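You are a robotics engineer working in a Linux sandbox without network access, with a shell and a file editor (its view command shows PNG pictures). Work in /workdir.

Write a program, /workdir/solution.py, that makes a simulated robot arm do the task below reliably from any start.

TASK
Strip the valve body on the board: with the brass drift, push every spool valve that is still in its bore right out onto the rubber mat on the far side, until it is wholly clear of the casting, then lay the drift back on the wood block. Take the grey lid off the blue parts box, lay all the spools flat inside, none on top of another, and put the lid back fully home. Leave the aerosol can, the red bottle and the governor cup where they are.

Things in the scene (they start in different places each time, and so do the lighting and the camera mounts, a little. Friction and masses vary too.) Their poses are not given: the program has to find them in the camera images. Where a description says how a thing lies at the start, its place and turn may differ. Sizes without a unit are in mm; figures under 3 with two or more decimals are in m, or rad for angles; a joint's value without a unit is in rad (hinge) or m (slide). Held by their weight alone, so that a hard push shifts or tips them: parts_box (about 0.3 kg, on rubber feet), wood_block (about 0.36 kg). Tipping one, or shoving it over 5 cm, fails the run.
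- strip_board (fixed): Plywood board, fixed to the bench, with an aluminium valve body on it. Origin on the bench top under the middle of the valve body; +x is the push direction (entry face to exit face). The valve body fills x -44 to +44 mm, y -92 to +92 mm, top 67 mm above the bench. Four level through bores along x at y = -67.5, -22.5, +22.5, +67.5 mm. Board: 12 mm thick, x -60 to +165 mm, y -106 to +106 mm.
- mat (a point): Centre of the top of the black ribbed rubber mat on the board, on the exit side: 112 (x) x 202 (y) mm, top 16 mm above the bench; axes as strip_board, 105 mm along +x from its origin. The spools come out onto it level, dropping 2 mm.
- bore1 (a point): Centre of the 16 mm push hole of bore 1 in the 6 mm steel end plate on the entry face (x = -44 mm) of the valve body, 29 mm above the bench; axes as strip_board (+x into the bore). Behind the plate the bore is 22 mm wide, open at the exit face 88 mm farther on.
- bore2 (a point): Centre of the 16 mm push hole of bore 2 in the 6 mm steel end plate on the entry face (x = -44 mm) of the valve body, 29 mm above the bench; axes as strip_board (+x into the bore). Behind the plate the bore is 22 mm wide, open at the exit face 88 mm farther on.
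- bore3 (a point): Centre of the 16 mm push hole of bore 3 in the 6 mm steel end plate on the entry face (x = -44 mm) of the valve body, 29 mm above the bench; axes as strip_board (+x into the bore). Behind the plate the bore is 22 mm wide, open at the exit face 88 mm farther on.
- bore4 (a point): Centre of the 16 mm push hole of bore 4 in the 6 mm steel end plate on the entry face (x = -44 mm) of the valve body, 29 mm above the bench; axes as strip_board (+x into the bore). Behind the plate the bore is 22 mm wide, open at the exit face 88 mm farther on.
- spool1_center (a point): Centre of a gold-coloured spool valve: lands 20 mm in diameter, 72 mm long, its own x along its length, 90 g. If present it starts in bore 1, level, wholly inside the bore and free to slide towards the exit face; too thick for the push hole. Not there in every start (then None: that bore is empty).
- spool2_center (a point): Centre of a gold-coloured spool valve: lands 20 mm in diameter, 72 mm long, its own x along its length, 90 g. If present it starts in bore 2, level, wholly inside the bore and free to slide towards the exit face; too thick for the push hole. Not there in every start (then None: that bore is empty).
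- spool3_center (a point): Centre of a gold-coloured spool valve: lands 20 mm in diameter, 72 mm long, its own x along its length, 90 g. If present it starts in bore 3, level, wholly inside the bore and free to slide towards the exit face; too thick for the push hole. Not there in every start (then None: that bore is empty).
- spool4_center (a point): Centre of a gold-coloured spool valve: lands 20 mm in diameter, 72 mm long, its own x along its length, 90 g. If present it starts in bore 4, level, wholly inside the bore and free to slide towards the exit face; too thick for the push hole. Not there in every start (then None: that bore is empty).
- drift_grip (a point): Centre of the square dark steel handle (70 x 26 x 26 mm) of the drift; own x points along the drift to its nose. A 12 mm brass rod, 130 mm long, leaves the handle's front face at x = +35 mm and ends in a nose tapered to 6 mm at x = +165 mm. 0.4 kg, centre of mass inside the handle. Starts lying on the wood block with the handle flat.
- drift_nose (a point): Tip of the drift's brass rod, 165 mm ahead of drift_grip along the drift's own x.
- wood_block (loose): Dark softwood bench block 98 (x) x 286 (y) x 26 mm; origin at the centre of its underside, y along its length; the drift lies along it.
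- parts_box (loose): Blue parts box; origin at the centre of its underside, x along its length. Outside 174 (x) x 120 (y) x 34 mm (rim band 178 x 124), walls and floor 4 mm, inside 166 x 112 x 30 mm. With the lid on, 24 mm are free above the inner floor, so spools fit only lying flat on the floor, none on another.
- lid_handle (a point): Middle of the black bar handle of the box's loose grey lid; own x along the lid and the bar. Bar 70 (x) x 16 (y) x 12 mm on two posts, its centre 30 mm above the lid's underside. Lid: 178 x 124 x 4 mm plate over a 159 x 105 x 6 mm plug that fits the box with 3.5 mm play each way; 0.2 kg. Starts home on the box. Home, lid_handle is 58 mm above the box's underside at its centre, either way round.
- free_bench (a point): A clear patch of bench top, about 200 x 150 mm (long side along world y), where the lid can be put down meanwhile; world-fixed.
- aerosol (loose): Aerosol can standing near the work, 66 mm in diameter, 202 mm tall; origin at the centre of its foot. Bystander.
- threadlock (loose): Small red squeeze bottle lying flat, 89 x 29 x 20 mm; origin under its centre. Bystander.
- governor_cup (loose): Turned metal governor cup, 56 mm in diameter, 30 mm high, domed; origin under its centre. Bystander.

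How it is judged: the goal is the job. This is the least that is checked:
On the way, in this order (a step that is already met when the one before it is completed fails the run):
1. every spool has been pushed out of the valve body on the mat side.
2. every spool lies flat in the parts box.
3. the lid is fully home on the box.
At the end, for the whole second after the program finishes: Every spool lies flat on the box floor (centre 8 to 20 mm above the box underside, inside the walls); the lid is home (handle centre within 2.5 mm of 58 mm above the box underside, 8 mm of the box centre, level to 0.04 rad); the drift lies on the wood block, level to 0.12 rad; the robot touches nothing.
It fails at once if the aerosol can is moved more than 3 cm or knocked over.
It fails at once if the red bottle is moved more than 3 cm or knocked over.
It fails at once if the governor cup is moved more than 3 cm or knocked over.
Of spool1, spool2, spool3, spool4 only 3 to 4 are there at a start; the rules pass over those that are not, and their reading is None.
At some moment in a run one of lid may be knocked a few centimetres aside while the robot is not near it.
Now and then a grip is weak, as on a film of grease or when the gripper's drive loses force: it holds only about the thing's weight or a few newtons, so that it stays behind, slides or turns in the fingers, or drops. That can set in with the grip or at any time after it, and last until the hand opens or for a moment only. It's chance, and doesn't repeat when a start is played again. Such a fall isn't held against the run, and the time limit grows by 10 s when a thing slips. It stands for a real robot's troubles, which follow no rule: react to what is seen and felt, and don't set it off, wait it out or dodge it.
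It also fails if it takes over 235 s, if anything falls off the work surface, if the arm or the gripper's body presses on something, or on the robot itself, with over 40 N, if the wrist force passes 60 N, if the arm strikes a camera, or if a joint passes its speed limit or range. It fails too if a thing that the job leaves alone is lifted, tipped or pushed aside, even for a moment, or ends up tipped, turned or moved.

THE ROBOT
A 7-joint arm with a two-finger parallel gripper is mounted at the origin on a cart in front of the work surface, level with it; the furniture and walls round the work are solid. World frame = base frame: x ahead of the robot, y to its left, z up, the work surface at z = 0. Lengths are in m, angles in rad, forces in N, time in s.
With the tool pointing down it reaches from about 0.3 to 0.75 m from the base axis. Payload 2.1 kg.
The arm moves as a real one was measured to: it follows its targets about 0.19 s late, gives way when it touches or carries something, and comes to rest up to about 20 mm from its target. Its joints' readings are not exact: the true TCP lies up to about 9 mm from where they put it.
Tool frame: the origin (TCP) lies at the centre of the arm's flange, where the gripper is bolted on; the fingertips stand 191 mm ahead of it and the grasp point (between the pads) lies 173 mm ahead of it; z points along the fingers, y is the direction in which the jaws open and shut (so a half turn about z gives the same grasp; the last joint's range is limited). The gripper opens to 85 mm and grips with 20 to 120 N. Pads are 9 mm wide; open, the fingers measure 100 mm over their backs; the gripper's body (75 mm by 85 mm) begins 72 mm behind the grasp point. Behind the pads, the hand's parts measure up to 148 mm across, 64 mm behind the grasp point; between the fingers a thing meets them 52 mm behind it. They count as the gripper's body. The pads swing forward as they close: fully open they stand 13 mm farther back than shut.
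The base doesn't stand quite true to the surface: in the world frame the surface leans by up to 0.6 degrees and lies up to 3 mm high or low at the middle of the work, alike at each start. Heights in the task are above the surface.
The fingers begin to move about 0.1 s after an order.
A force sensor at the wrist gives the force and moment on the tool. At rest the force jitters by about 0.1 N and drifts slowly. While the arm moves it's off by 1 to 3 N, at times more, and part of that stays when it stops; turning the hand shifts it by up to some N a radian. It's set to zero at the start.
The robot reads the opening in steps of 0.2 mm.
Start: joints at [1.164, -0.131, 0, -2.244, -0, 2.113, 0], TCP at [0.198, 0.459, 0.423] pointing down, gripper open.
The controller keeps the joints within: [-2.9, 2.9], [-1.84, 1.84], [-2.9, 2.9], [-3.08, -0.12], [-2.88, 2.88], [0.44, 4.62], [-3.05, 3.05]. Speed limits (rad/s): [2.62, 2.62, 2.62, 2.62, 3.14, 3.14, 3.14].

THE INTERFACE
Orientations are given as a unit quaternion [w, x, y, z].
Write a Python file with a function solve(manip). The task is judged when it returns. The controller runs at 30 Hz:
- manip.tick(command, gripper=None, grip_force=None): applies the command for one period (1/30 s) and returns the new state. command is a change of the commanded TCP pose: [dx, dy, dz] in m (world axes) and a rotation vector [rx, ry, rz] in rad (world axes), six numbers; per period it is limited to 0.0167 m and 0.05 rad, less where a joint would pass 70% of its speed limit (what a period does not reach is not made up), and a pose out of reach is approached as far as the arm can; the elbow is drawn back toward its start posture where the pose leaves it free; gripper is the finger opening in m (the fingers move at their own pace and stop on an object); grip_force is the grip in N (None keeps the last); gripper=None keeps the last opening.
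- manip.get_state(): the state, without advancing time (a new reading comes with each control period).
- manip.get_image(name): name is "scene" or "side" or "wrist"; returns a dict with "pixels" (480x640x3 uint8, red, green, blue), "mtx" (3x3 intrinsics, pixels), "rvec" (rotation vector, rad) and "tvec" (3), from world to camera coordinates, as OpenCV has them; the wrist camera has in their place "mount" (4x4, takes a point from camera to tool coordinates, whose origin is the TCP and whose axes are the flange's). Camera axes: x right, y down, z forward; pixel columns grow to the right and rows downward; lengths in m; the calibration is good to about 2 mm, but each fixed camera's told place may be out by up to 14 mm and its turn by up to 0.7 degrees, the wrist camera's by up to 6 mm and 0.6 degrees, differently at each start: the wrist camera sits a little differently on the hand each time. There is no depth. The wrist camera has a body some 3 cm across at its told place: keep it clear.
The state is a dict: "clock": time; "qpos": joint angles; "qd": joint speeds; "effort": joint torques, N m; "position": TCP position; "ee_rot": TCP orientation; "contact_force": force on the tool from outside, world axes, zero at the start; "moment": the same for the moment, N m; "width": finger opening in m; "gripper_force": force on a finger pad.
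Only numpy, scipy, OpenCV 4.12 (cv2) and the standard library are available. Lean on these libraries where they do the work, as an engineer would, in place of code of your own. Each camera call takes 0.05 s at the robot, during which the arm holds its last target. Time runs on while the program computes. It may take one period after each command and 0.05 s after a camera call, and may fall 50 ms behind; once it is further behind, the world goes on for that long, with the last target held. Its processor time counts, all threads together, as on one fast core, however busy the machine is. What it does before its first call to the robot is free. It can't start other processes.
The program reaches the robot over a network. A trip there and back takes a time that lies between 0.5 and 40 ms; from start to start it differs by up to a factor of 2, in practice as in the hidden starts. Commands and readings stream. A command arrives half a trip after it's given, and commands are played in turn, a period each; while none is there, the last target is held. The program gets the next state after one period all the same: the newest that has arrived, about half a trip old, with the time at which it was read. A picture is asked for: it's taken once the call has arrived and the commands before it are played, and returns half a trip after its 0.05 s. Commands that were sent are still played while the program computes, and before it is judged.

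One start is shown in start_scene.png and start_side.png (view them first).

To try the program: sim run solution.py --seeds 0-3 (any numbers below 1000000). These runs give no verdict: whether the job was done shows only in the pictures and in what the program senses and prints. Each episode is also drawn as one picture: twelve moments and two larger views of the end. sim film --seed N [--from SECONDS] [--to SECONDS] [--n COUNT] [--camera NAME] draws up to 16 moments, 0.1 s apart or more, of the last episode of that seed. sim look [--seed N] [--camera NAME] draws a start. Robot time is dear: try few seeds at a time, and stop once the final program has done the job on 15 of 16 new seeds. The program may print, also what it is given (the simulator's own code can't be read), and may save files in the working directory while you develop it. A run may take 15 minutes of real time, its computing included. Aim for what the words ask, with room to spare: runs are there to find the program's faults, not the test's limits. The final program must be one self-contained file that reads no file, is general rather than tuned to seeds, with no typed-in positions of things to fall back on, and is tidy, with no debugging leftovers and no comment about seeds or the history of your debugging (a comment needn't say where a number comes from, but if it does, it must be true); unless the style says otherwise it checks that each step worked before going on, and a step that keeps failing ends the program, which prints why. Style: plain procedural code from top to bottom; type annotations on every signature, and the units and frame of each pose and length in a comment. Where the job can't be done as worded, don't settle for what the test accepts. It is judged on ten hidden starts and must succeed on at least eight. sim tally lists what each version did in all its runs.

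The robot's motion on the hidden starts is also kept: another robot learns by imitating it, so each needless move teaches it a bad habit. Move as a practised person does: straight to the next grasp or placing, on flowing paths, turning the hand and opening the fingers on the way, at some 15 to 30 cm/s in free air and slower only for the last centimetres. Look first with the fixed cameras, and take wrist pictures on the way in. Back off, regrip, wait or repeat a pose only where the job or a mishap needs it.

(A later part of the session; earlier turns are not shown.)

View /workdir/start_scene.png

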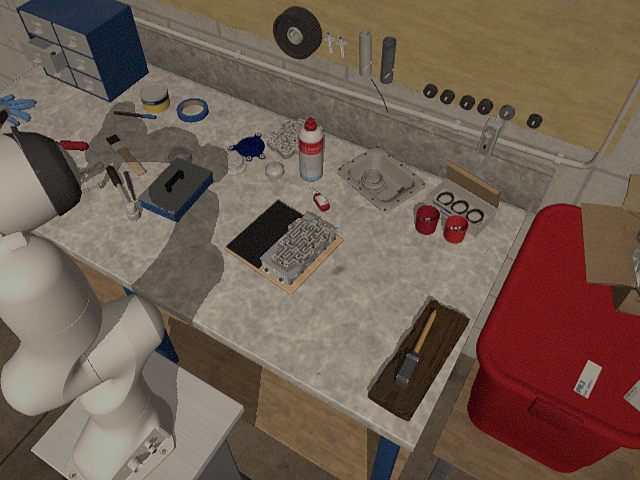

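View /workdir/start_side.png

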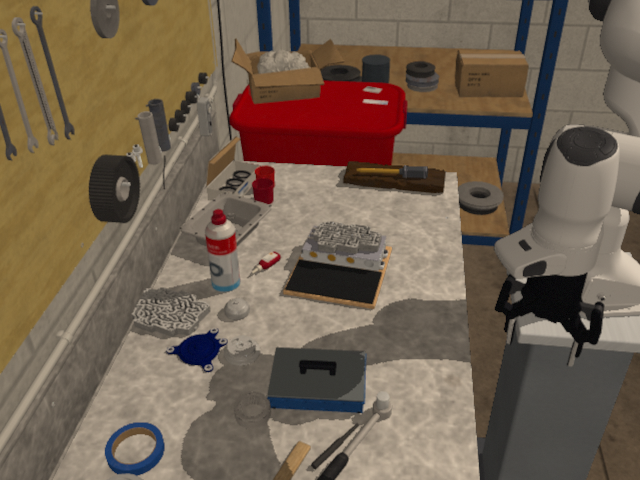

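```bash
cd /workdir; export OPENBLAS_NUM_THREADS=1; cp parts/d_arm.py dev/d_arm.bak; python3 - <<'E'
s=open('parts/d_arm.py').read()
a=s.index('TOOL_STIFFNESS = ');b=s.index('\n\n@dataclass')
s=s[:a]+'''TOOL_STIFFNESS = np.diag([360.0] * 3 + [12.6] * 3)                      # N/m, N m/rad
JOINT_STIFFNESS = np.diag([21.0, 15.8, 26.3, 13.2, 18.4, 13.2, 5.3])    # N m/rad
TOOL_DAMPING = np.array([37.0] * 3 + [1.8] * 3)                         # N s/m, N m s/rad
JOINT_DAMPING = np.array([4.3, 4.1, 4.6, 2.9, 1.8, 1.3, 0.58])          # N m s/rad
JOINT_FRICTION = np.array([0.78, 0.85, 0.59, 0.70, 0.54, 0.38, 0.39])   # N m
UNBALANCED_WEIGHT = 1.7                                                 # N
'''+s[b:]
s=s.replace("[0, 0, arm.load]","[0, 0, arm.load + UNBALANCED_WEIGHT]")
s=s.replace("TOOL_DAMPING * velocity","G[7]*TOOL_DAMPING * velocity").replace("+ JOINT_DAMPING *","+ G[7]*JOINT_DAMPING *").replace("0.75 * JOINT_FRICTION * np.tanh(speeds / 0.016)","G[0] * JOINT_FRICTION * np.tanh(speeds / G[1])").replace("0.14 * velocity","G[11] * velocity")
s=s.replace("0.17 * (needed_lead(arm, velocity + 4 * error)","G[4] * (needed_lead(arm, velocity + G[12] * error)")
s=s.replace("    arm.trim = np.clip(arm.trim + 0.7 * PERIOD * np.clip(error, -0.005, 0.005), -0.03, 0.03)","    if np.linalg.norm(velocity[:3]) < 0.11:\n        arm.trim = np.clip(arm.trim + G[2] * PERIOD * np.clip(error, -0.004, 0.004), -0.02, 0.02)")
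s=s.replace("np.repeat([0.33, 0.9], 3)","np.repeat(G[5:7], 3)").replace("3.6 * (arm.sent","np.array([G[8],G[8],G[3]]) * (arm.sent").replace("np.array([0.125, 0.192, 0.259])","(G[9]+G[10]*np.array([-1,0,1]))")
open('parts/d_arm.py','w').write(s)
s=open('dev/t5.py').read()
s=s.replace("class Fake","""X=pickle.load(open('/workdir/data/plant2.pkl','rb'));FR=np.array([0.78, 0.85, 0.59, 0.70, 0.54, 0.38, 0.39])
def mats(J,M,x):
    K=J.T@(np.array([x[0]]*3+[x[1]]*3)[:,None]*J)+np.diag(KQ*x[2]);D=J.T@(np.array([x[3]]*3+[x[4]]*3)[:,None]*J)+np.diag(x[16:23])
    return K,D,M*x[5]+np.eye(7)*x[6]+J[:3].T@J[:3]*.2
class Fake""").replace("X[9:]*s.fs","FR*s.fs").replace("-s.load-.8","-s.load-1.2").replace("s.h=[s.qt]*5","s.h=[s.qt]*5")
s=s.replace("    def fin(","    def pic():\n        for i in range(3):m.tick(np.zeros(6))\n    def fin(")
s=s.replace("mv(BRISK,.47,.27,.08,-3.1);","mv(BRISK,.47,.27,.10,-3.1);pic();mv(BRISK,.47,.27,.08,-3.1);").replace("mv(BRISK,.6,.11,.06,-4.6);","mv(BRISK,.6,.1,.08,-4.6);pic();mv(BRISK,.6,.11,.06,-4.6);").replace("err=(l[:,4:7]-l[:,1:4])*1e3;","err=l[:,7:10]*1e3;").replace("acc=np.diff(l[:,13:16],axis=0)*1e3;racc=np.diff(l[:,16:19],axis=0)*250","c_=l[abs(l[:,13:]).sum(1)>0];acc=np.diff(c_[:,13:16],axis=0)*1e3;racc=np.diff(c_[:,16:19],axis=0)*250").replace("2*np.sqrt((acc","3*np.sqrt((acc")
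import re
s=re.sub(r"g=np.array\(\[.9,.*","g=np.array([.8,.016,.7,6,.2,.33,.9,.9,4,.2,.067,.14,4]);cost(g,True)",s).replace("range(22)","range(26)").replace("sd=np.array([.15,.5,.4,.4,","sd=np.array([.15,.5,0,.4,")
open('dev/t5.py','w').write(s)
E
python3 dev/t5.py
```

View /workdir/pics/m.png

```text
[0. 0. 0.]
[0. 0. 0.]
[0.8   0.016 0.7   6.    0.2   0.33  0.9   0.9   4.    0.2   0.067 0.14  4.   ] [5.8231 3.9947 3.3918 0.5085 1.9511]
[0.9016 0.0151 0.7    1.8355 0.1414 0.4867 0.1459 1.0186 1.5083 0.2345 0.1082 0.1599 6.8274] [2.7721 2.0254 2.2753 0.8551 1.836 ]
```

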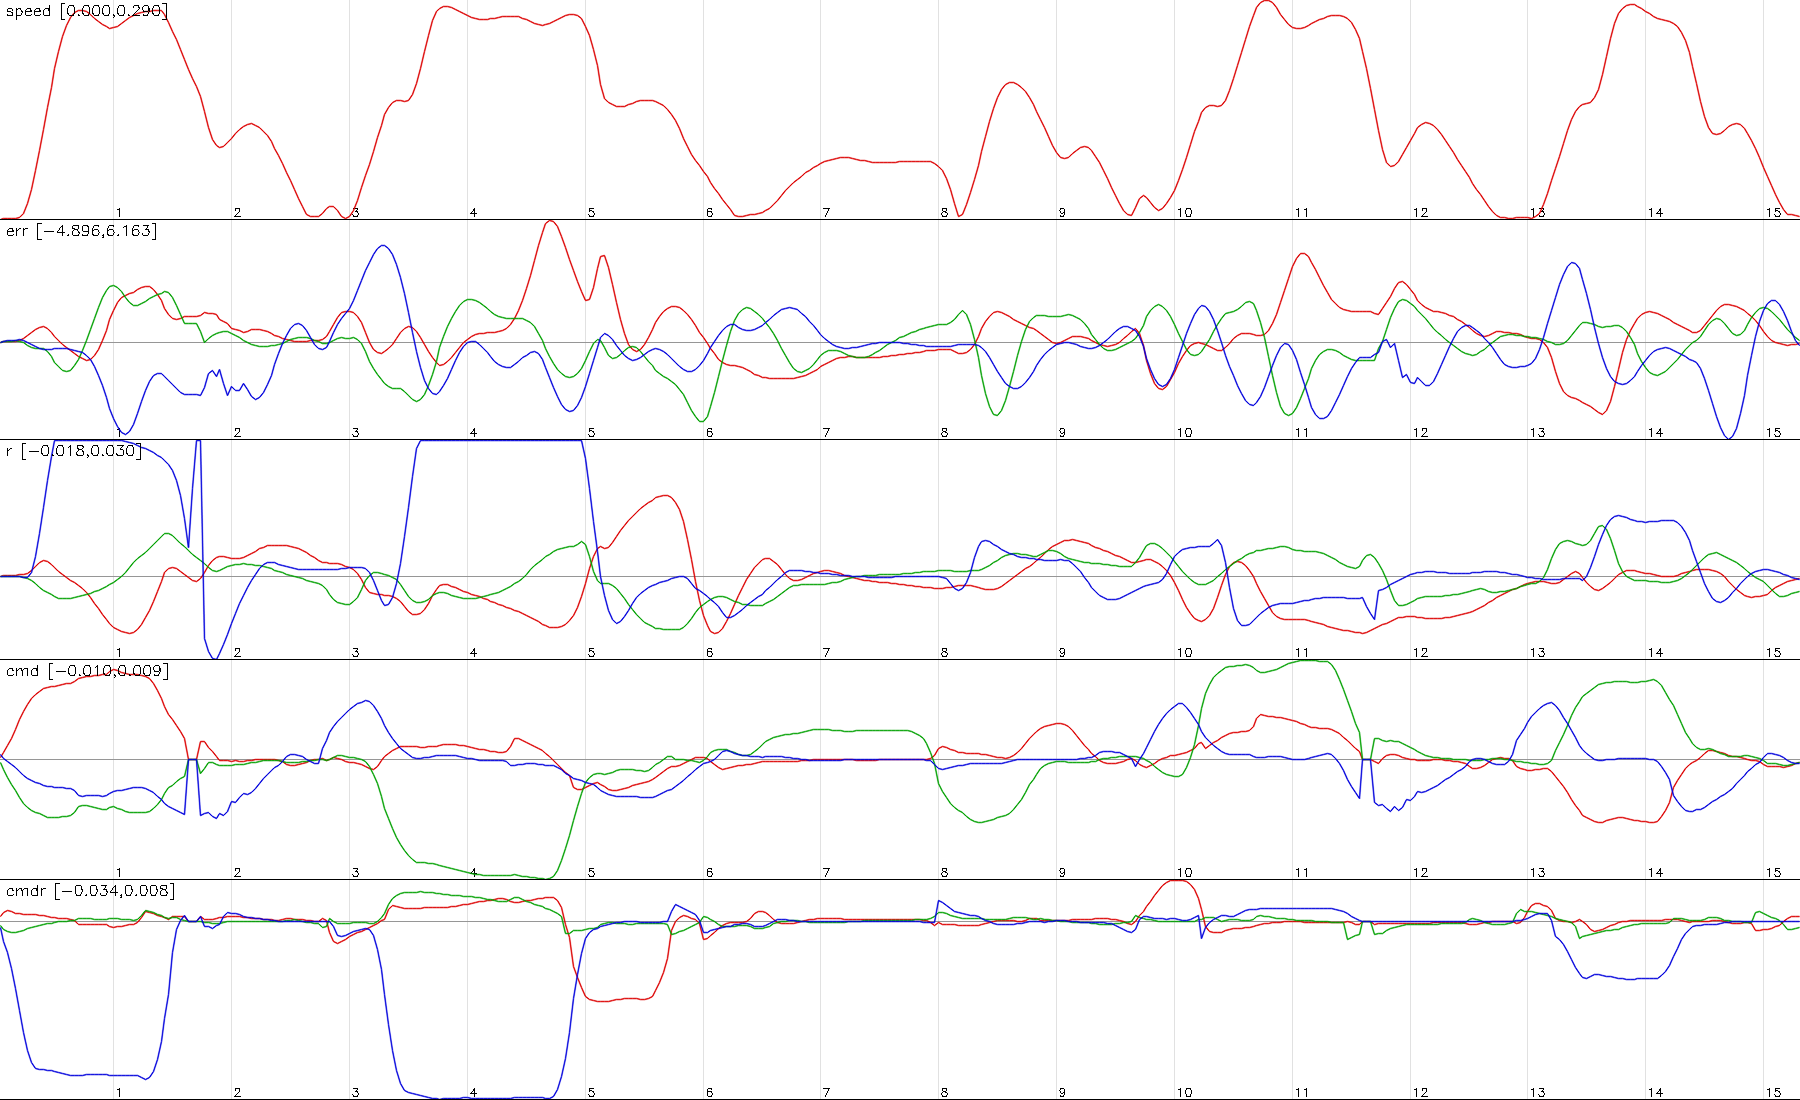

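```bash
cd /workdir; export OPENBLAS_NUM_THREADS=1; python3 - <<'E'
import re
s=open('parts/d_arm.py').read()
for a,b in (("G[7]*",""),("G[0]","0.85"),("G[1])","0.015)"),("G[11]","0.16"),("G[4]","0.14"),("G[12]","6"),("G[2]","0.7"),("np.repeat(G[5:7], 3)","0.45"),("np.array([G[8],G[8],G[3]])","1.6"),("(G[9]+G[10]*np.array([-1,0,1]))","np.array([0.126, 0.234, 0.342])"),("[goal] * 12, 12)","[goal] * 14, 14)"),("np.arange(-11, 1) * PERIOD, 12)","np.arange(-13, 1) * PERIOD, 14)"),("FAST, BRISK, GENTLE, CREEP = 0.27, 0.16, 0.08, 0.04     # m/s","FAST, BRISK, GENTLE = 0.27, 0.16, 0.05                  # m/s")):
    assert a in s,a; s=s.replace(a,b)
open('parts/d_arm.py','w').write(s)

s=open('parts/b_vision.py').read()
s=s.replace("np.percentile(level, 80)","np.percentile(level, 85)")
s=s.replace('''# A patch is''','''def blanked(view: View, corners: Array) -> View:
    """The view without the part that is covered by a convex thing with these corners (world, m)."""
    colours = view.colours.copy()
    hull = cv2.convexHull(np.round(np.clip(project(view, corners), -5e3, 5e3)).astype(np.int32))
    cv2.fillConvexPoly(colours, hull, (np.nan,) * 3)
    return replace(view, colours=colours)


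def cuboid(pose: Array, half: Sequence[float]) -> Array:
    """Corners (world, m) of a block about a pose (world), with half sizes in m."""
    return apply(pose, np.array(list(product((-1, 1), repeat=3))) * half)


# A patch is''')
open('parts/b_vision.py','w').write(s)
s=open('parts/a_head.py').read().replace("from typing","from itertools import product\nfrom typing");open('parts/a_head.py','w').write(s)

s=open('parts/c_models.py').read()
a=s.index('CAN_PATCHES');b=s.index('PAD_PATCHES');s=s[:a]+s[b:]
s=s.replace('0.0097','0.0099').replace("+ rectangle(\"darkness\", -0.035, 0.035, -0.008, 0.008, 0.002))","+ 3 * rectangle(\"darkness\", -0.035, 0.035, -0.008, 0.008, 0.0035))")
a=s.index('def drift_outline');b=s.index('def rectangle')
s=s[:a]+'''def ring_outline(eye: Array) -> list[Edge]:
    """The four bright rings on the drift's handle, in the drift's frame (m)."""
    sides = [(ring + side * 0.0008, side) for ring in (-0.029, -0.025, 0.025, 0.029) for side in (-1, 1)]
    return 2 * [("darkness", (x, -0.008, 0.013), (x, 0.008, 0.013), (side, 0, 0)) for x, side in sides]


def drift_outline(eye: Array) -> list[Edge]:
    """The drift's rod and rings, in its own frame (m)."""
    return rod_outline(eye) + ring_outline(eye)


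'''+s[b:]
s=s.replace('LID_PATCHES: list','''STUCK_DRIFT_PATCHES: list[Patch] = [
    ("steel", 1.0, -0.035, 0.043, -0.012, 0.012, 0.006),
    ("black", 0.5, -0.022, 0.022, -0.012, 0.012, 0.013),
    ("black", -0.25, -0.035, 0.035, 0.020, 0.030, -0.013),
    ("black", -0.25, -0.035, 0.035, -0.030, -0.020, -0.013),
    ("black", -0.25, -0.055, -0.042, -0.012, 0.012, -0.013),
    ("brass", 0.5, 0.046, 0.058, -0.005, 0.005, 0.0)]
LID_PATCHES: list''')
open('parts/c_models.py','w').write(s)

s=open('parts/e_job.py').read()
s=s.replace("return [bore for bore, value in zip(BORES, warmth) if value > 0.2]","return [bore for bore, value in zip(BORES, warmth) if value > min(warmth) or value > 0.2]")
s=s.replace('''    if len(bores) < 3:
        bores = list(BORES)
''','')
s=s.replace("    spool_count: int\n","    spools: list        # poses (world) of the spools that lie on the mat\n    spool_count: int\n").replace("bores, len(bores), np","bores, [], len(bores), np")
s=s.replace('''        if sight_board(job, view, guess):
            continue
''','''        sight_board(job, view, resting(job, guess, 0))
''')
s=s[:s.index('def close_in')]+'''def emptied(arm: Arm) -> Callable[[], bool]:
    """A stop condition: the fingers have shut because the thing is gone."""
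    return lambda: arm.state["width"] < 0.006


def lower(arm: Arm, goal: Array, within: float) -> None:
    """Come down to `within` (m) of a goal, gently over the last stretch; stop early if the
    hand meets something or loses its load."""
    tare(arm)

    def stopped() -> bool:
        return felt(arm)[2] > arm.load + 7 or emptied(arm)()

    if not (move(arm, raised(goal, 0.016), BRISK, stopped) and move(arm, goal, GENTLE, stopped)
            and arrive(arm, within, stopped, 20)):
        note("stopped", felt(arm), hand_pose(arm)[2, 3] - goal[2])
        halt(arm)


def grasp(arm: Arm, goal: Array, width: float, grip: float, weight: float) -> bool:
    """Come down to a goal and close with `grip` (N) on a thing of some width (m) and weight
    (N); whether it is between the pads."""
    lower(arm, goal, 0.003)
    arm.grip = grip
    held = abs(fingers(arm, 0.0) - width) < 0.007
    note("grasp", arm.state["width"], (hand_pose(arm)[:3, 3] - goal[:3]) * 1e3)
    arm.load = weight if held else 0.0
    return held


def release(arm: Arm, opening: float) -> None:
    """Open the fingers to `opening` (m)."""
    arm.load = 0.0
    fingers(arm, opening)


def set_down(arm: Arm, goal: Array, opening: float) -> bool:
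    """Lower the load to a goal at which it just touches, and open to `opening` (m); False if
    it was lost on the way."""
    lower(arm, raised(goal, -0.001), 0.003)
    note("down", (hand_pose(arm)[:3, 3] - goal[:3]) * 1e3, felt(arm))
    if emptied(arm)():
        return False
    release(arm, opening)
    return True


def travel(arm: Arm, goal: Array, clear: float, until: Callable[[], bool] = never) -> bool:
    """Rise to at least the height `clear` (world, m), then head for a goal."""
    return ((arm.goal[2] >= clear or move(arm, raised(arm.goal, clear - arm.goal[2]), BRISK, until))
            and move(arm, goal, FAST, until))


def either_way(pose: Array, yaw: float) -> Array:
    """Goal for a hand pose (world) or for its half turn, whichever the last joint reaches
    nearer to `yaw` (rad)."""
    options = [pose, pose @ make_pose(yaw=np.pi)]
    goals = [(goal_for(option), yaw_of(option)) for option in options]
    return min(goals, key=lambda pair: abs(pair[0][3] - yaw) + 50 * abs(wrap(pair[0][3] - pair[1])))[0]


def overview(arm: Arm, place: Array) -> View:
    """After a mishap: a wrist view from high above a place (world, m), with the hand open."""
    arm.load, arm.opening, arm.tip = 0.0, max(arm.opening, 0.04), np.zeros(3)
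    move(arm, raised(arm.goal, max(0.13 - arm.goal[2], 0)), BRISK)
    arm.opening = 0.085
    reach = np.hypot(*place[:2])
    x, y = place[:2] * np.clip(reach, 0.33, 0.62) / reach
    move(arm, goal_for(make_pose(x, y, 0.27, arm.goal[3])), FAST)
    arrive(arm, 0.01)
    return wrist_view(arm)
'''
open('parts/e_job.py','w').write(s)
E
cat > parts/f_drift.py <<'E'


# ------------------------------------------------------------------------------ the drift
DRIFT_GRIP = make_pose(0.018, 0, 0.008)     # the hand in the drift's frame, over its balance point
DRIFT_LOOK = make_pose(0.040, 0, 0.150)     # the hand in the drift's frame, seeing all of it
ON_BLOCK, ON_BENCH = 0.039, 0.013           # heights of the lying drift's axis above the bench, m
DEPTHS = np.array([-0.012, 0.012, 0.040, 0.070, 0.085, 0.098])  # of the nose past the entry face, m


def measure_drift(views: Sequence[View], guess: Array, shift: float, tilt: float) -> tuple[Array, float]:
    """Pose of the drift (world) and share of its outline matched, from a guess that may be
    out by `shift` (m) and by `tilt` (rad) in pitch."""
    doubt = [shift, shift, shift, 1e-4, tilt, 0.04]
    pose, _ = fit(views, guess, rod_outline, doubt, (9, 4), 0.005)
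    return fit(views, pose, drift_outline, doubt, (2,), 0.005)


def in_bore(job: Job, drift: Array) -> bool:
    """Whether the nose of the drift at a pose (world) is inside the valve body."""
    x, y, z = apply(invert(job.board) @ drift, NOSE)
    return ENTRY < x < EXIT + 0.03 and abs(y) < 0.085 and z < 0.05


def lies_level(job: Job, drift: Array, height: float) -> bool:
    """Whether the drift at a pose (world) lies level at `height` (m) above the bench."""
    _, _, z, _, pitch, _ = pose_numbers(invert(job.board) @ drift)
    return abs(z - height) < 0.006 and abs(pitch) < 0.035


def lies_on_block(job: Job) -> bool:
    """Whether the drift, as last seen, lies on the wood block."""
    x, y, _ = apply(invert(job.block), job.drift[:3, 3])
    return abs(x) < 0.045 and abs(y) < 0.135 and lies_level(job, job.drift, ON_BLOCK)


def find_fallen_drift(job: Job) -> None:
    """After a mishap: look for the drift about job.drift, then in the bores, then everywhere."""
    view = overview(job.arm, apply(job.drift, [0.03, 0, 0]))
    centre = resting(job, job.drift, 0.025)[:3, 3]
    found, score = search(view, DRIFT_PATCHES, centre, 0.16, around(0, np.pi, 0.08), 0.005)
    note("fallen", score, pose_numbers(found))
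    if score > 0.8:
        guesses = [search(view, DRIFT_PATCHES, resting(job, found, height)[:3, 3], 0.025,
                          around(yaw_of(found), 0.08, 0.04), 0.003)[0]
                   for height in (ON_BENCH, 0.026, ON_BLOCK, 0.06, 0.08)]
        job.drift, share = max((measure_drift([view], guess, 0.008, 0.1) for guess in guesses),
                               key=lambda result: result[1])
        note("  fit", share, pose_numbers(job.drift))
        if share > 0.7:
            return
    stuck, stuck_score = search(view, STUCK_DRIFT_PATCHES, apply(job.board, [-0.15, 0, 0.022]), 0.09,
                                around(yaw_of(job.board), 0.06, 0.06), 0.003)
    note("stuck", stuck_score, pose_numbers(invert(job.board) @ stuck))
    if stuck_score > 1.1 and in_bore(job, stuck):
        job.drift = stuck @ make_pose(pitch=-0.07)
    elif score <= 0.8:
        job.drift, score = max((search(look(job, name), DRIFT_PATCHES, WORK_CENTRE + [0, 0, 0.02],
                                       (0.25, 0.48), around(0, np.pi, 0.1), 0.007)
                                for name in ("scene", "side")), key=lambda result: result[1])
        if score < 0.6:
            raise StepFailed("the drift fell and no camera sees it")


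def take_drift(job: Job, tilt: float) -> Optional[Array]:
    """Grasp the drift near job.drift, whose pitch is known to within `tilt` (rad); gives its
    pose in the hand frame, or None."""
    arm = job.arm
    above = goal_for(resting(job, job.drift, job.drift[2, 3]) @ DRIFT_LOOK)
    move(arm, above, FAST)
    arm.opening = 0.055
    move(arm, raised(above, -0.055), BRISK)
    high = wrist_view(arm)
    if not in_bore(job, job.drift):
        found, score = search(high, DRIFT_PATCHES, job.drift[:3, 3], 0.025,
                              around(yaw_of(job.drift), 0.12, 0.04), 0.003)
        if score < 0.6:
            return None
        job.drift = make_pose(*pose_numbers(found)[:4], *pose_numbers(job.drift)[4:])
    job.drift, share = measure_drift([high], job.drift, 0.005, tilt)
    note("drift high", share, pose_numbers(job.drift))
    move(arm, raised(goal_for(job.drift @ DRIFT_GRIP), 0.03), BRISK)
    job.drift, share = measure_drift([high, wrist_view(arm)], job.drift, 0.003, tilt)
    note("drift low", share, pose_numbers(job.drift))
    if lies_level(job, job.drift, ON_BENCH):
        job.drift = resting(job, job.drift, apply(invert(job.board), job.drift[:3, 3])[2])
    if not grasp(arm, goal_for(job.drift @ DRIFT_GRIP), 0.024, 110, 3.9):
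        return None
    view = wrist_view(arm)
    hand = hand_in(arm, view)
    x, _, z, _, pitch, _ = pose_numbers(invert(hand) @ job.drift)
    drift, share = measure_drift([view], hand @ make_pose(x, 0, z, 0, pitch), 0.002, 0.001)
    note("held", share, pose_numbers(invert(hand) @ drift))
    return invert(hand) @ drift


def still_held(arm: Arm, view: View, held: Array) -> bool:
    """Whether a wrist view shows the drift's handle where it was gripped (`held`, hand frame)."""
    before = hand_in(arm, view) @ held
    now, share = fit([view], before, ring_outline, [0.003, 1e-4, 0.003, 1e-4, 0.03, 1e-4], (3, 2), 0.004)
    marks = [(-0.027, 0, 0.013), (0.027, 0, 0.013)]
    shifts = np.abs(project(view, apply(now, marks)) - project(view, apply(before, marks)))
    note("still", round(share, 2), np.round(shifts[:, 1], 1))
    return share > 0.55 and shifts.max() < 1.6


def push_pitches(job: Job) -> Array:
    """Nose-down pitch (rad) of the drift at each of DEPTHS: enough to carry its handle over the
    wood block or the red bottle if they lie before the bores, and no more than the bore allows."""
    x, y = np.meshgrid(np.arange(0.02, 0.23, 0.004), np.arange(-0.095, 0.096, 0.004))
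    lane = apply(job.board, np.dstack([ENTRY - x, y, np.full_like(x, 0.015)]))
    on_block = np.all(np.abs(apply(invert(job.block), lane)[..., :2]) < [0.057, 0.151], axis=-1)
    red = shade(colours_at(job.first_scene, project(job.first_scene, lane)), "red") > 0.5
    pitches = np.full(len(DEPTHS), 0.025)
    for cells, height in ((on_block, 0.026), (red, 0.020)):
        if cells.sum() > 3:
            gap = x[cells].min()
            needed = (height + 0.017 - BORE_HEIGHT) / np.maximum(gap, 0.130 - DEPTHS)
            passing = np.r_[True, 0.2 - DEPTHS[:-1] > gap]
            pitches = np.maximum(pitches, np.where(passing, needed, 0))
    pitches = np.maximum.accumulate(pitches[::-1])[::-1]
    return np.minimum(pitches, np.minimum(0.0062 / np.maximum(DEPTHS - 0.015, 0.001), 0.14))


def push_goal(job: Job, held: Array, hole: Array, depth: float, pitch: float) -> Array:
    """Goal that puts the nose of the drift (`held`, hand frame) `depth` (m) into the hole at
    (y, z) (board frame, m), pitched nose down (rad)."""
    drift = make_pose(ENTRY + 0.003, *hole, 0, pitch) @ make_pose(depth - 0.003 - NOSE[0])
    return goal_for(job.board @ drift @ invert(held))


def stroke(job: Job, held: Array, hole: Array, pitches: Array) -> Optional[float]:
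    """Push the drift (`held`, hand frame) into the hole at (y, z) (board frame, m) and draw it
    out again; gives the depth reached (m), or None if the drift slipped in the fingers."""
    arm, lost = job.arm, emptied(job.arm)
    goals = [push_goal(job, held, hole, *pair) for pair in zip(DEPTHS, pitches)]
    if not (move(arm, goals[0], BRISK, lost) and arrive(arm, 0.006, lost)
            and still_held(arm, wrist_view(arm), held)):
        return None
    tare(arm)

    def blocked() -> bool:
        return lost() or np.linalg.norm(felt(arm)) > 14 or arm.miss @ job.board[:3, 0] > 0.012

    speeds = (GENTLE, 0.10, 0.10, 0.08, 0.06)
    if not (all(move(arm, goal, speed, blocked) for goal, speed in zip(goals[1:], speeds))
            and arrive(arm, 0.003, blocked, 16)):
        halt(arm)
    reached = apply(invert(job.board) @ hand_pose(arm), arm.tip)[0] - ENTRY
    note("push", hole, reached, felt(arm), arm.miss)
    gripped = still_held(arm, wrist_view(arm), held)
    way_out = [goal for goal, depth in zip(goals, DEPTHS) if depth < max(reached - 0.01, 0)][::-1]
    if not (all(move(arm, goal, BRISK, lost) for goal in way_out) and arrive(arm, 0.03, lost)):
        return None
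    return reached if gripped else None


def push_spools(job: Job, held: Array) -> bool:
    """Carry the drift (`held`, hand frame) to the entry face and push the spools out; False
    if it slips in the fingers first."""
    arm, lost = job.arm, emptied(job.arm)
    job.bores.sort(reverse=apply(invert(job.board), arm.goal[:3])[1] > 0)
    overlook = goal_for(job.board @ make_pose(-0.208, job.bores[0], 0.15, 0, -0.28))
    if not (travel(arm, overlook, arm.goal[2] + 0.06, lost) and move(arm, raised(overlook, -0.055), 0.13, lost)):
        return False
    view = wrist_view(arm)
    if not still_held(arm, view, held):
        return False
    guess, _ = search(view, LEDGE_PATCHES, job.board[:3, 3], 0.016, around(yaw_of(job.board), 0.03, 0.03), 0.002)
    if not sight_board(job, view, resting(job, guess, 0)):
        raise StepFailed("the wrist camera does not see the entry side of the board")
    arm.tip = apply(held, NOSE)
    pitches = push_pitches(job)
    note("pitches", pitches)
    # Where to aim (y, z; m from the hole's reckoned centre), the next one after each miss.
    aims = deque([(0, 0), (0, 0.004), (0, -0.004), (0.004, 0), (-0.004, 0), (0, 0.008), (0, -0.008)])
    while aims and job.bores:
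        hole = np.add((job.bores[0], BORE_HEIGHT + 0.01 * pitches[-1]), aims[0])
        depth = stroke(job, held, hole, pitches)
        if depth is None:
            return False
        if depth > EXIT - ENTRY + 0.004:
            job.spools.append(job.board @ make_pose(ENTRY + depth + 0.038, job.bores.pop(0), 0.026))
        else:
            aims.popleft()
    if job.bores:
        raise StepFailed("the drift does not go through a bore")
    return True


def lay_drift(job: Job, held: Array, slipped: bool) -> bool:
    """Lay the drift (`held`, hand frame) along the wood block, nose towards the robot; whether
    it is seen to lie there.  One that has slipped may hang nose down, so it is carried higher
    and drawn backwards as it is lowered, which lays it flat."""
    arm, lost = job.arm, emptied(job.arm)
    arm.tip = np.zeros(3)
    along = -np.pi / 2 * np.sign(job.block[0, 1]) * -1
    rest = resting(job, job.block @ make_pose(yaw=along) @ make_pose(-0.03), ON_BLOCK)
    goal = goal_for(rest @ invert(held))
    back = (0.06 if slipped else 0.015) * job.board[:3, 0]
    route = [raised(arm.goal, 0.03) - np.r_[back, 0, 0, 0], raised(goal, 0.05)]
    if slipped:
        route[1:] = [raised(route[0], 0.14), raised(goal_for(rest @ make_pose(0.07) @ invert(held)), 0.16)]
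    if not (all(move(arm, via, 0.22, lost) for via in route) and set_down(arm, goal, 0.055)):
        job.drift = hand_pose(arm) @ held
        return False
    move(arm, raised(arm.goal, 0.08), BRISK)
    job.drift, share = measure_drift([wrist_view(arm)], rest, 0.003, 0.02)
    note("laid", share, pose_numbers(invert(rest) @ job.drift))
    return share > 0.6 and lies_on_block(job)


def strip_valve_body(job: Job) -> None:
    """Push every spool out onto the mat and leave the drift on the wood block."""
    arm = job.arm
    for _ in range(2 * TRIES):
        held = take_drift(job, 0.002 if lies_on_block(job) else 0.1)
        laid = False
        if held is not None:
            slipped = False
            if in_bore(job, job.drift):
                move(arm, arm.goal - np.r_[0.115 * job.board[:3, 0], 0, 0, 0] + [0, 0, 0.012, 0, 0, 0], 0.1, emptied(arm))
            elif job.bores and (lies_on_block(job) or lies_level(job, job.drift, ON_BENCH)):
                slipped = not push_spools(job, held)
            job.drift = hand_pose(arm) @ held
            laid = not emptied(arm)() and lay_drift(job, held, slipped)
        if not laid:
            print("the drift is not where it should be; looking for it")
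            halt(arm)
            release(arm, 0.055)
            find_fallen_drift(job)
        if lies_on_block(job):
            if not job.bores:
                return
            job.drift = resting(job, job.drift, ON_BLOCK)
    raise StepFailed("the drift keeps slipping or cannot be grasped")
E
sed -i 's/along = -np.pi \/ 2 \* np.sign(job.block\[0, 1\]) \* -1/along = -np.pi \/ 2 * np.sign(job.block[0, 1])/' parts/f_drift.py
cat > parts/g_box.py <<'E'


# ------------------------------------------------------------------------------ the lid
LID_HOME, LID_ON_BENCH = 0.058, 0.030   # heights of the handle bar's middle, m
LID_GRIP = make_pose(z=0.004)           # the hand in the lid's frame


def measure_lid(view: View, guess: Array) -> tuple[Array, float]:
    """Pose of the lid (world) near a guess, and the share of its outline matched."""
    return fit([view], guess, lid_outline, [0.005, 0.005, 0.006, 0.03, 0.03, 0.05], spacing=0.005)


def spot_lid(job: Job, view: View, reach: float, turn: float) -> bool:
    """Look for the lid within `reach` (m) and `turn` (rad) of job.lid, and note where it is."""
    found, score = search(view, LID_PATCHES, job.lid[:3, 3], reach, around(yaw_of(job.lid), turn, 0.1), 0.004)
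    found, _ = search(view, LID_PATCHES[:1], found[:3, 3], 0.012, around(yaw_of(found), 0.12, 0.03), 0.0015)
    lid, share = measure_lid(view, resting(job, found, apply(invert(job.board), found[:3, 3])[2]))
    note("lid", round(score, 2), round(share, 2), pose_numbers(lid))
    if score > 0.7 and share > 0.6:
        job.lid = lid
    return score > 0.7 and share > 0.6


def find_fallen_lid(job: Job) -> None:
    """After a mishap: look for the lid from high above the place where it was last."""
    view = overview(job.arm, job.lid[:3, 3])
    mat = blanked(view, cuboid(job.board @ make_pose(0.105, 0, 0.016), (0.056, 0.101, 0)))
    last = job.lid
    for candidate, height in product((mat, view), (LID_ON_BENCH, 0.045, 0.064)):
        job.lid = resting(job, last, height)
        if spot_lid(job, candidate, 0.16, np.pi / 2):
            return
    raise StepFailed("the lid is not to be seen")


def take_lid(job: Job) -> Array:
    """Grasp the lid by its bar; gives its pose in the hand frame."""
    arm = job.arm
    for _ in range(TRIES):
        goal = either_way(resting(job, job.lid, job.lid[2, 3]) @ LID_GRIP, arm.goal[3])
        travel(arm, raised(goal, 0.11), 0.09)
        arm.opening = 0.05
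        move(arm, raised(goal, 0.05), BRISK)
        if spot_lid(job, wrist_view(arm), 0.05, 0.3):
            exact = either_way(job.lid @ LID_GRIP, arm.goal[3])
            if np.linalg.norm(exact[:2] - goal[:2]) > 0.012:
                move(arm, raised(exact, 0.04), BRISK)
            if grasp(arm, exact, 0.015, 70, 2.0):
                x, _, z, yaw, pitch, _ = pose_numbers(invert(hand_pose(arm)) @ job.lid)
                return make_pose(x, 0, z, np.pi * np.round(yaw / np.pi), pitch)
            release(arm, 0.05)
        print("the lid is not where it should be; looking for it")
        find_fallen_lid(job)
    raise StepFailed("the lid cannot be grasped")


def clutter(view: View, job: Job, half: Sequence[int], cell: float) -> Array:
    """Plan of the bench about WORK_CENTRE (see plan_view): 1 where a view shows more than bare top."""
    colours = cv2.GaussianBlur(np.nan_to_num(plan_view(view, WORK_CENTRE, half, cell)), (3, 3), 0)
    light = colours.mean(axis=2).astype(np.float32)
    rough = cv2.morphologyEx(light, cv2.MORPH_GRADIENT, np.ones((3, 3)))
    return ((light < 0.5) | (rough > 0.17) | (np.abs(shade(colours, "warmth")) > 0.2)).astype(np.float32)


def parking_place(job: Job, scene: View) -> Array:
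    """A pose (world) for the lid on bare bench near the box.  Only what shows both now and at
    the start is in the way, so the arm and its shadow do not count."""
    half, cell = (70, 110), 0.005
    taken = np.minimum(clutter(job.first_scene, job, half, cell), clutter(scene, job, half, cell))
    x, y = np.meshgrid(*(WORK_CENTRE[k] + np.arange(-half[k], half[k] + 1) * cell for k in (0, 1)))
    points = np.dstack([x, y, np.zeros_like(x)])
    for pose, size in ((job.board @ make_pose(0.0525), (0.115, 0.108)), (job.box, (0.092, 0.065)),
                       (job.block, (0.052, 0.145))):
        taken[np.all(np.abs(apply(invert(pose), points)[..., :2]) < size, axis=-1)] = 3
    reach = np.hypot(x, y)
    way = np.hypot(x - job.box[0, 3], y - job.box[1, 3]) + 10 * ((reach < 0.315) | (reach > 0.68) | (x > 0.62))
    best_cost, best = np.inf, job.box
    for yaw in (0.0, np.pi / 2):
        cost = way + 0.03 * abs(wrap(yaw - yaw_of(job.board), np.pi))
        for margin, weight in ((0.005, 30), (0.025, 0.7)):
            size = np.round(np.add((0.089, 0.062), margin) / cell).astype(int) * 2 + 1
            cost = cost + weight * cv2.blur(taken, tuple(size[::-1] if yaw else size))
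        at = np.unravel_index(np.argmin(cost), cost.shape)
        if cost[at] < best_cost:
            best_cost, best = cost[at], make_pose(x[at], y[at], 0, yaw)
    note("park", best_cost, pose_numbers(best))
    if best_cost > 2:
        raise StepFailed("there is no bare patch of bench for the lid")
    return resting(job, best, LID_ON_BENCH)


def open_box(job: Job) -> None:
    """Take the lid off and put it down on the bench."""
    arm = job.arm
    scene = look(job, "scene")
    place = None
    for _ in range(TRIES):
        held = take_lid(job)
        if place is None:
            if np.linalg.norm(job.lid[:2, 3] - job.box[:2, 3]) < 0.02:
                job.box = resting(job, job.lid, 0)
            place = parking_place(job, scene)
        goal = either_way(place @ LID_GRIP, goal_for(job.board)[3])
        if (travel(arm, raised(goal, 0.07), max(arm.goal[2] + 0.035, 0.10), emptied(arm))
                and set_down(arm, goal, 0.04)):
            job.lid = resting(job, hand_pose(arm) @ held, LID_ON_BENCH)
            return
        print("the lid slipped; looking for it")
        job.lid = hand_pose(arm)
        halt(arm)
        find_fallen_lid(job)
        if np.linalg.norm(job.lid[:2, 3] - place[:2, 3]) < 0.015:
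            return
    raise StepFailed("the lid keeps slipping")


def spot_box(job: Job, view: View) -> bool:
    """Note where a wrist view shows the open box."""
    box, share = fit([view], job.box, box_outline, [0.008, 0.008, 0.003, 0.005, 0.005, 0.06], (16, 6, 3), 0.005)
    note("box", round(share, 2), pose_numbers(box))
    if share > 0.55:
        job.box = box
    return share > 0.55


def close_box(job: Job) -> None:
    """Put the lid home on the box and see that it is."""
    arm, lost = job.arm, emptied(job.arm)
    for attempt in range(TRIES):
        held = take_lid(job)
        goal = either_way(job.box @ make_pose(z=LID_HOME) @ LID_GRIP, goal_for(job.box @ make_pose(yaw=np.pi))[3]
                          if abs(yaw_of(job.box)) < np.pi / 2 else goal_for(job.box)[3])
        clear = max(arm.goal[2] + 0.03, 0.095)
        if attempt:
            # The box may have been nudged, so look at it again from beyond the lid's edge.
            travel(arm, goal_for(make_pose(*goal) @ make_pose(-0.12, 0, 0.09)), clear, lost)
            arrive(arm, 0.01, lost)
            spot_box(job, wrist_view(arm))
        if travel(arm, raised(goal, 0.045), clear, lost) and move(arm, raised(goal, 0.025), 0.06, lost):
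            view = wrist_view(arm)
            hand = hand_in(arm, view)
            lid, share = fit([view], hand @ held, lid_outline, [0.004, 5e-4, 0.002, 0.005, 0.02, 0.005], spacing=0.005)
            note("lid in hand", round(share, 2), pose_numbers(held), pose_numbers(invert(hand) @ lid))
            if share > 0.5:
                held = invert(hand) @ lid
            home = job.box @ make_pose(z=LID_HOME, yaw=np.pi * np.round((yaw_of(lid) - yaw_of(job.box)) / np.pi))
            if set_down(arm, goal_for(home @ invert(held), goal[3]), 0.05):
                job.lid = hand_pose(arm) @ held
                move(arm, raised(arm.goal, 0.09), BRISK)
                arrive(arm, 0.01)
                if spot_lid(job, wrist_view(arm), 0.02, 0.1):
                    x, y, z, _, pitch, roll = pose_numbers(invert(home) @ job.lid)
                    note("home", np.array([x, y, z, pitch, roll]) * 1e3)
                    if max(abs(x), abs(y)) < 0.0055 and z < 0.0028 and np.hypot(pitch, roll) < 0.035:
                        return
                    print("the lid is not home; placing it again")
                    continue
        print("the lid slipped; looking for it")
        job.lid = hand_pose(arm)
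        halt(arm)
        find_fallen_lid(job)
    raise StepFailed("the lid does not go home")


# ------------------------------------------------------------------------------ the spools
SPOOL_GRIP = make_pose(z=0.0105)    # the hand in a spool's frame: fingertips 2.5 mm above its underside
SPOOL_HALF = (0.039, 0.011, 0.011)  # a block that just holds a spool, m
ON_FLOOR = 0.014                    # height of a spool's axis in the box's frame, m


def measure_spool(view: View, guess: Array, level: bool) -> tuple[Array, float]:
    """Pose of a spool (world) near a guess, and the share of its outline matched; `level` if
    it is known to lie flat at the guessed height."""
    doubt = [0.004, 0.004, 0.0005, 1e-4, 0.002, 0.06] if level else [0.005, 0.005, 0.012, 1e-4, 0.1, 0.08]
    return fit([view], guess, spool_outline, doubt, (7, 4, 2), 0.003)


def spools_about(view: View, centre: Array, reach: Any, yaws: Array, most: int) -> list[Array]:
    """Rough poses (world) of at most `most` spools within `reach` (m) of `centre` (world, m)."""
    found: list[Array] = []
    while len(found) < most:
        pose, score = search(view, SPOOL_PATCHES, centre, reach, yaws, 0.003)
        if score < 0.3:
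            break
        found.append(pose)
        view = blanked(view, cuboid(pose, (0.036, 0.009, 0.004)))
    return found


def axis_points(spool: Array) -> Array:
    """Points (m) along a spool's axis, in the frame that its pose is given in."""
    return apply(spool, np.outer(np.linspace(-0.036, 0.036, 13), [1, 0, 0]))


def spools_in_box(job: Job, view: View, most: int) -> list[Array]:
    """Poses (box frame) of at most `most` spools that a wrist view shows in or on the box."""
    guesses = spools_about(view, apply(job.box, [0, 0, ON_FLOOR]), (0.09, 0.07), around(yaw_of(job.box), 1.5, 0.157), most)
    fits = [measure_spool(view, guess, False) for guess in guesses]
    note("in box", *[(np.round(pose_numbers(invert(job.box) @ pose)[:5], 3), round(share, 2)) for pose, share in fits])
    return [invert(job.box) @ pose for pose, share in fits if share > 0.35]


def lies_flat(spool: Array, others: Sequence[Array]) -> bool:
    """Whether a spool lies on the box's floor; all poses are in the box's frame."""
    points = axis_points(spool)
    beneath = [other for other in others if other[2, 3] < spool[2, 3]
               and cdist(points[:, :2], axis_points(other)[:, :2]).min() < 0.013]
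    return (not beneath and spool[2, 3] < ON_FLOOR + 0.008
            and bool(np.all(np.abs(points[:, :2]) < [0.085, 0.058])))


def free_slot(inside: Sequence[Array], from_x: float) -> Array:
    """Where (box frame) to lay a spool so that it and the fingers clear the walls and the spools
    `inside` (box frame): across the box if possible, filling it from the end with sign `from_x`."""
    slots = np.array(list(product(np.arange(-0.051, 0.0511, 0.002), np.arange(-0.028, 0.029, 0.007),
                                  np.arange(4) * np.pi / 4)))
    # The spool's and the fingers' footprint as discs: x, y (spool frame, m) and radius (m).
    discs = np.array([(x, 0, 0.010) for x in np.linspace(-0.028, 0.028, 5)] + [(0, y, 0.005) for y in (-0.014, 0.014)])
    cos, sin = np.cos(slots[:, 2:]), np.sin(slots[:, 2:])
    x = slots[:, :1] + cos * discs[:, 0] - sin * discs[:, 1]
    y = slots[:, 1:2] + sin * discs[:, 0] + cos * discs[:, 1]
    room = np.minimum(0.081 - np.abs(x), 0.054 - np.abs(y))
    for spool in inside:
        gaps = cdist(np.c_[x.ravel(), y.ravel()], axis_points(spool)[:, :2]).min(axis=1)
        room = np.minimum(room, gaps.reshape(x.shape) - 0.010)
    room = np.minimum((room - discs[:, 2]).min(axis=1), 0.0045)
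    merit = 50 * room + from_x * slots[:, 0] - np.abs(slots[:, 1]) - 0.15 * np.abs(np.cos(slots[:, 2]))
    x, y, yaw = slots[np.argmax(merit)]
    return make_pose(x, y, ON_FLOOR, yaw)


def take_spool(job: Job, spool: Array, on_mat: bool) -> Optional[Array]:
    """Grasp the spool near a pose (world); gives its pose in the hand frame, or None.  Unless it
    is `on_mat`, where it came out, its heading and height are rough."""
    arm = job.arm
    goal = either_way(spool @ SPOOL_GRIP, goal_for(job.board)[3])
    travel(arm, raised(goal, 0.10), 0.085)
    arm.opening = 0.038 if on_mat else 0.07
    move(arm, raised(goal, 0.045 if on_mat else 0.09), BRISK)
    if not on_mat:
        arrive(arm, 0.005)
    view = wrist_view(arm)
    found = spools_about(view, spool[:3, 3], 0.018 if on_mat else 0.035,
                         around(yaw_of(spool), 0.2 if on_mat else 1.5, 0.07), 1)
    if not found:
        return None
    spool, share = measure_spool(view, found[0], on_mat)
    note("spool", round(share, 2), pose_numbers(invert(job.board) @ spool))
    if share < 0.45:
        return None
    exact = either_way(make_pose(*pose_numbers(spool)[:4]) @ SPOOL_GRIP, goal[3])
    arm.opening = 0.036
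    if not on_mat or np.linalg.norm(exact[:2] - goal[:2]) > 0.008:
        move(arm, raised(exact, 0.035), BRISK)
    if not grasp(arm, exact, 0.018, 50, 0.9):
        release(arm, 0.036)
        return None
    x, _, z = apply(invert(hand_pose(arm)), spool[:3, 3])
    return make_pose(x, 0, z)


def stow_spool(job: Job, held: Array, inside: list[Array]) -> bool:
    """Lay the spool in the hand (`held`, hand frame) in the box beside those `inside` (box
    frame), which are brought up to date; False if it is lost on the way."""
    arm, lost = job.arm, emptied(job.arm)
    from_x = np.sign(job.box[0, 0])
    slot = free_slot(inside, from_x)
    across = goal_for(job.board)[3]
    goal = either_way(job.box @ slot @ SPOOL_GRIP, across)
    short = goal_for(make_pose(*goal) @ make_pose(-0.05, 0, 0.085), goal[3])
    if not (travel(arm, short, max(arm.goal[2] + 0.035, 0.075), lost) and move(arm, raised(goal, 0.045), BRISK, lost)):
        return False
    view = wrist_view(arm)
    view = blanked(view, cuboid(hand_in(arm, view) @ held, SPOOL_HALF))
    spot_box(job, view)
    seen = spools_in_box(job, view, len(inside) + 1) if inside else []
    if len(seen) >= len(inside):
        inside[:] = seen
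    slot = free_slot(inside, from_x)
    exact = either_way(job.box @ slot @ SPOOL_GRIP, goal[3])
    exact = goal_for(make_pose(*exact) @ invert(SPOOL_GRIP) @ invert(held), exact[3])
    if np.linalg.norm(exact[:2] - goal[:2]) > 0.008 or abs(exact[3] - goal[3]) > 0.2:
        move(arm, raised(exact, 0.04), BRISK, lost)
    if not set_down(arm, exact, 0.028):
        return False
    inside.append(slot)
    return True


def inspect_box(job: Job) -> list[Array]:
    """Rise above the box and give the poses (box frame) of the spools that are in or on it."""
    arm = job.arm
    goal = either_way(job.box @ make_pose(z=0.125, yaw=np.pi / 2), goal_for(job.board)[3])
    travel(arm, goal_for(make_pose(*goal) @ make_pose(-0.04), goal[3]), 0.07)
    arrive(arm, 0.04)
    view = wrist_view(arm)
    if not spot_box(job, view):
        raise StepFailed("the wrist camera does not see the open box")
    return spools_in_box(job, view, job.spool_count)


def find_stray(job: Job, ruled_out: list[Array]) -> Array:
    """After a mishap: the rough pose (world) of a spool that lies outside the box, away from
    the poses `ruled_out` (world).  The fixed cameras are asked first, then the wrist camera."""
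    known = [cuboid(job.box @ make_pose(z=0.02), (0.08, 0.053, 0.012)),
             cuboid(job.block @ make_pose(z=0.022), (0.05, 0.145, 0.022)),
             cuboid(job.board @ make_pose(-0.052, 0, 0.01), (0.009, 0.108, 0.002))]
    known += [cuboid(pose, SPOOL_HALF) for pose in ruled_out]
    between = (job.box[:3, 3] + job.board[:3, 3]) / 2
    places = [between, between - [0.17, 0, 0], between + [0.15, 0, 0], apply(job.board, [-0.1, 0, 0])]
    for source in ["side", "scene", *places]:
        view = look(job, source) if isinstance(source, str) else overview(job.arm, source)
        for corners in known:
            view = blanked(view, corners)
        pose, score = search(view, SPOOL_PATCHES, WORK_CENTRE + [-0.01, 0, 0.016], (0.26, 0.47),
                             around(0, 1.5, 0.2), 0.004)
        note("stray", source, score, pose_numbers(pose))
        if score > 0.4:
            return pose
    raise StepFailed("a spool fell and no camera sees it")


def fill_box(job: Job) -> None:
    """Lay every spool flat in the box."""
    arm = job.arm
    inside: list[Array] = []
    ruled_out: list[Array] = []
    job.spools.sort(key=lambda spool: -spool[0, 3])
    for _ in range(job.spool_count + 2 * TRIES):
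        on_mat = bool(job.spools)
        if on_mat:
            spool = job.spools.pop(0)
        else:
            inside = inspect_box(job)
            askew = [pose for pose in inside if not lies_flat(pose, inside)]
            if len(inside) == job.spool_count and not askew:
                return
            print("a spool is not lying in the box; fetching it")
            if askew:
                highest = max(askew, key=lambda pose: pose[2, 3])
                inside = [pose for pose in inside if pose is not highest]
                spool = job.box @ highest
            else:
                spool = find_stray(job, ruled_out)
        held = take_spool(job, spool, on_mat)
        if held is None:
            if not on_mat:
                ruled_out.append(spool)
        elif stow_spool(job, held, inside):
            ruled_out.clear()
        else:
            print("a spool slipped")
            halt(arm)
            release(arm, 0.028)
    raise StepFailed("the spools do not all end up flat in the box")


# ------------------------------------------------------------------------------ the task

def solve(manip: Any) -> None:
    """Do the whole job; if a step keeps failing, stop and say why."""
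    try:
        job = survey(manip)
        pass_over_board(job, goal_for(job.drift @ DRIFT_LOOK))
        strip_valve_body(job)
        open_box(job)
        fill_box(job)
        close_box(job)
        print(f"done: {job.spool_count} spools boxed, lid home, drift on its block")
    except StepFailed as failure:
        print(f"stopped: {failure}")
E
sed -i 's/^from scipy.spatial.transform/from scipy.spatial.distance import cdist\nfrom scipy.spatial.transform/' parts/a_head.py
cat > dev/go.sh <<'E'
cd /workdir; cat parts/*.py $2 dev/wrap.py > dev/run.py; sim run dev/run.py --seeds $1
E
bash dev/go.sh 1
```

```text
seed 1: ran (75.03 s, 0.57 s of it while the program computed)
  peaks (forces smoothed over 0.04 s; joint_speed as a share of its limit): {'wrist_N': 17.74, 'joint_speed': 0.45}
  printed:
    0 bores [ 0.82  0.82  0.78 -0.08]
    3.6 sight 1.0 [-4.9648 -5.1088  5.8245 28.8737  6.5443 -6.2144]
    3.6   cal 0.6 [ 0.      0.0031 -0.0012 -0.0043  0.0046  0.0005  0.0002] [ 0.5294 -0.0324  0.0014  1.7634  0.0015  0.0006]
    3.9 sight 1.0 [-1.8604  3.1786 -2.2529  2.4743 -0.8462 -5.1141]
    3.9   cal 3.3 [ 0.     -0.0008 -0.0001 -0.0057  0.0157 -0.005   0.013 ] [ 0.5226 -0.0308 -0.0001  1.7469 -0.0027  0.0007]
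    5.0 drift high 0.9491525423728814 [ 0.3729 -0.4462  0.0391  0.0765  0.001   0.0027]
    5.4 drift low 0.6440677966101694 [ 0.3731 -0.4465  0.0399  0.0745  0.0008  0.0027]
    6.7 grasp 0.021593 [ 0.628  -0.2571  0.3493]
    6.7 held 0.8163265306122449 [-0.0186 -0.     -0.0091  0.0096  0.0021  0.    ]
    9.2 still 0.0 [0. 0.]
    13.6 down [ 0.8779 -1.6112  3.8569] [ 0.658  -1.1522  2.8325]
    14.5 laid 0.96 [-0.0006  0.0017  0.002  -0.0072 -0.006   0.    ]
    15.2 drift high 1.0 [ 0.4793 -0.4284  0.0389 -3.1169 -0.0012 -0.0026]
    15.7 drift low 0.9661016949152542 [ 0.4793 -0.4284  0.0393 -3.117  -0.0012 -0.0026]
    16.9 grasp 0.021744000000000003 [-0.3385 -0.3891  0.2854]
    16.9 held 0.7142857142857143 [-0.0191 -0.0001 -0.0081 -0.0021  0.0009 -0.    ]
    19.1 still 1.0 [0.2 0.1]
    19.1 sight 0.94 [ 1.9419 -0.2403 -0.416   4.307  -0.0983 -0.1108]
    19.1   cal 2.8 [ 0.     -0.0084 -0.0007 -0.012   0.0157  0.0016  0.0135] [ 0.5234 -0.0304  0.0011  1.7469 -0.0047 -0.0058]
    19.1 pitches [0.025 0.025 0.025 0.025 0.025 0.025]
    20.2 still 1.0 [0.2 0. ]
    22.2 push [0.0225 0.0293] 0.09542371779163158 [ 0.6655 -1.3304  1.0523] [-0.0003 -0.0003 -0.0009]
    22.2 still 1.0 [0.2 0.2]
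    24.1 still 1.0 [0.2 0. ]
    26.1 push [-0.0225  0.0293] 0.09555487882149793 [ 0.4441 -1.0294  1.3415] [-0.0001  0.0007 -0.0009]
    26.1 still 1.0 [0.2 0.2]
    27.9 still 1.0 [0.2 0. ]
    30.0 push [-0.0675  0.0293] 0.09542023141948056 [ 0.3405 -0.2392  1.2989] [-0.0004  0.0004 -0.0012]
    30.0 still 1.0 [0.3 0.2]
    33.8 down [0.7521 1.111  4.8134] [ 2.2684 -1.6235  4.88  ]
    34.6 laid 0.8979591836734694 [-0.0004 -0.0003  0.0042 -0.0076 -0.0066  0.0001]
    37.7 lid 1.34 0.73 [ 0.4166  0.2422  0.0682  0.1642 -0.0056  0.0388]
    39.3 grasp 0.012382 [-0.8508  0.6223 -0.9074]
    39.3 park 0.20148460600325557 [0.6    0.27   0.     1.5708 0.     0.    ]
    42.5 down [2.3769 0.7182 8.0076] [-1.3379  1.2027  5.9246]
    44.3 spool 1.0 [ 0.0883 -0.0679  0.0261 -0.0082  0.0048  0.0058]
    45.5 grasp 0.01661 [2.1782 0.6224 2.0806]
    46.8 box 0.71 [ 0.4229  0.2469  0.0041  0.1626 -0.      0.0007]
    47.7 down [-0.2834  0.6167  1.5449] [0.615  0.8611 0.162 ]
    49.5 spool 0.82 [ 0.0891 -0.0225  0.0261 -0.0127  0.0048  0.0058]
    50.8 grasp 0.01661 [2.622  0.8687 1.9082]
    52.1 box 0.78 [ 0.4225  0.2468  0.0039  0.1631  0.0002 -0.0006]
    52.1 in box (array([ 0.051,  0.   ,  0.015, -1.576, -0.004]), 1.0)
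    53.0 down [-0.237   0.1746  1.0905] [ 1.4432  0.4413 -0.8976]
    54.8 spool 1.0 [ 0.089   0.0236  0.0261 -0.0071  0.0048  0.0058]
    56.1 grasp 0.01661 [0.6451 0.4284 1.6477]
    57.4 box 0.8 [ 0.4223  0.2466  0.0037  0.1624 -0.0042 -0.0018]
    57.4 in box (array([ 0.052, -0.   ,  0.014, -1.563,  0.049]), 1.0) (array([ 0.017, -0.001,  0.015, -1.575, -0.001]), 1.0)
    58.3 down [-0.5735 -0.1916  1.3317] [ 0.2205 -0.9672 -0.3024]
    59.4 box 0.98 [ 0.4218  0.2475  0.0021  0.1641 -0.0053  0.0045]
    59.4 in box (array([ 0.053, -0.003,  0.009, -1.56 ,  0.055]), 0.89) (array([ 0.017, -0.003,  0.016, -1.573,  0.017]), 1.0) (array([-0.018, -0.001,  0.016, -1.574,  0.019]), 1.0)
    60.6 lid 1.21 0.93 [ 0.6015  0.2666  0.0354 -1.5631  0.0018  0.0063]
    62.0 grasp 0.012835000000000001 [-0.1521  0.6843  1.0321]
    64.4 lid in hand 0.67 [-0.0007  0.     -0.005   3.1416  0.0011  0.    ] [-0.0014  0.0001 -0.0046 -3.1412  0.0094 -0.0026]
    65.5 down [1.0499 0.1802 2.1733] [ 0.9719 -1.2771  3.3647]
    66.9 lid 1.38 0.8 [ 0.4191  0.2467  0.0633  0.1609 -0.0307 -0.0001]
    66.9 home [ -2.5456  -0.1402   3.2352 -25.4237  -4.5822]
    the lid is not home; placing it again
    67.5 lid 1.34 0.84 [ 0.4215  0.247   0.0627  0.1623 -0.0062  0.0014]
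    68.9 grasp 0.012684 [ 0.1725 -0.1706  1.2623]
    70.1 box 0.23 [ 0.4219  0.2471  0.0041  0.16   -0.0053  0.0041]
    71.0 lid in hand 0.65 [ 0.0001  0.     -0.0053  3.1416 -0.0009  0.    ] [-0.0012  0.0001 -0.0056 -3.1406 -0.0037  0.0012]
    72.1 down [ 0.4067 -0.4479  2.3974] [ 0.0865 -0.1913  3.486 ]
    73.5 lid 1.37 0.89 [ 0.4214  0.2465  0.0619  0.1634 -0.0108  0.006 ]
    73.5 home [-0.2317 -0.6923  1.8798 -5.4834  1.492 ]
    done: 3 spools boxed, lid home, drift on its block
    log 1915e0
seed 1 drawn, picture: /workdir/pics/film_13_1.png
1 run
```

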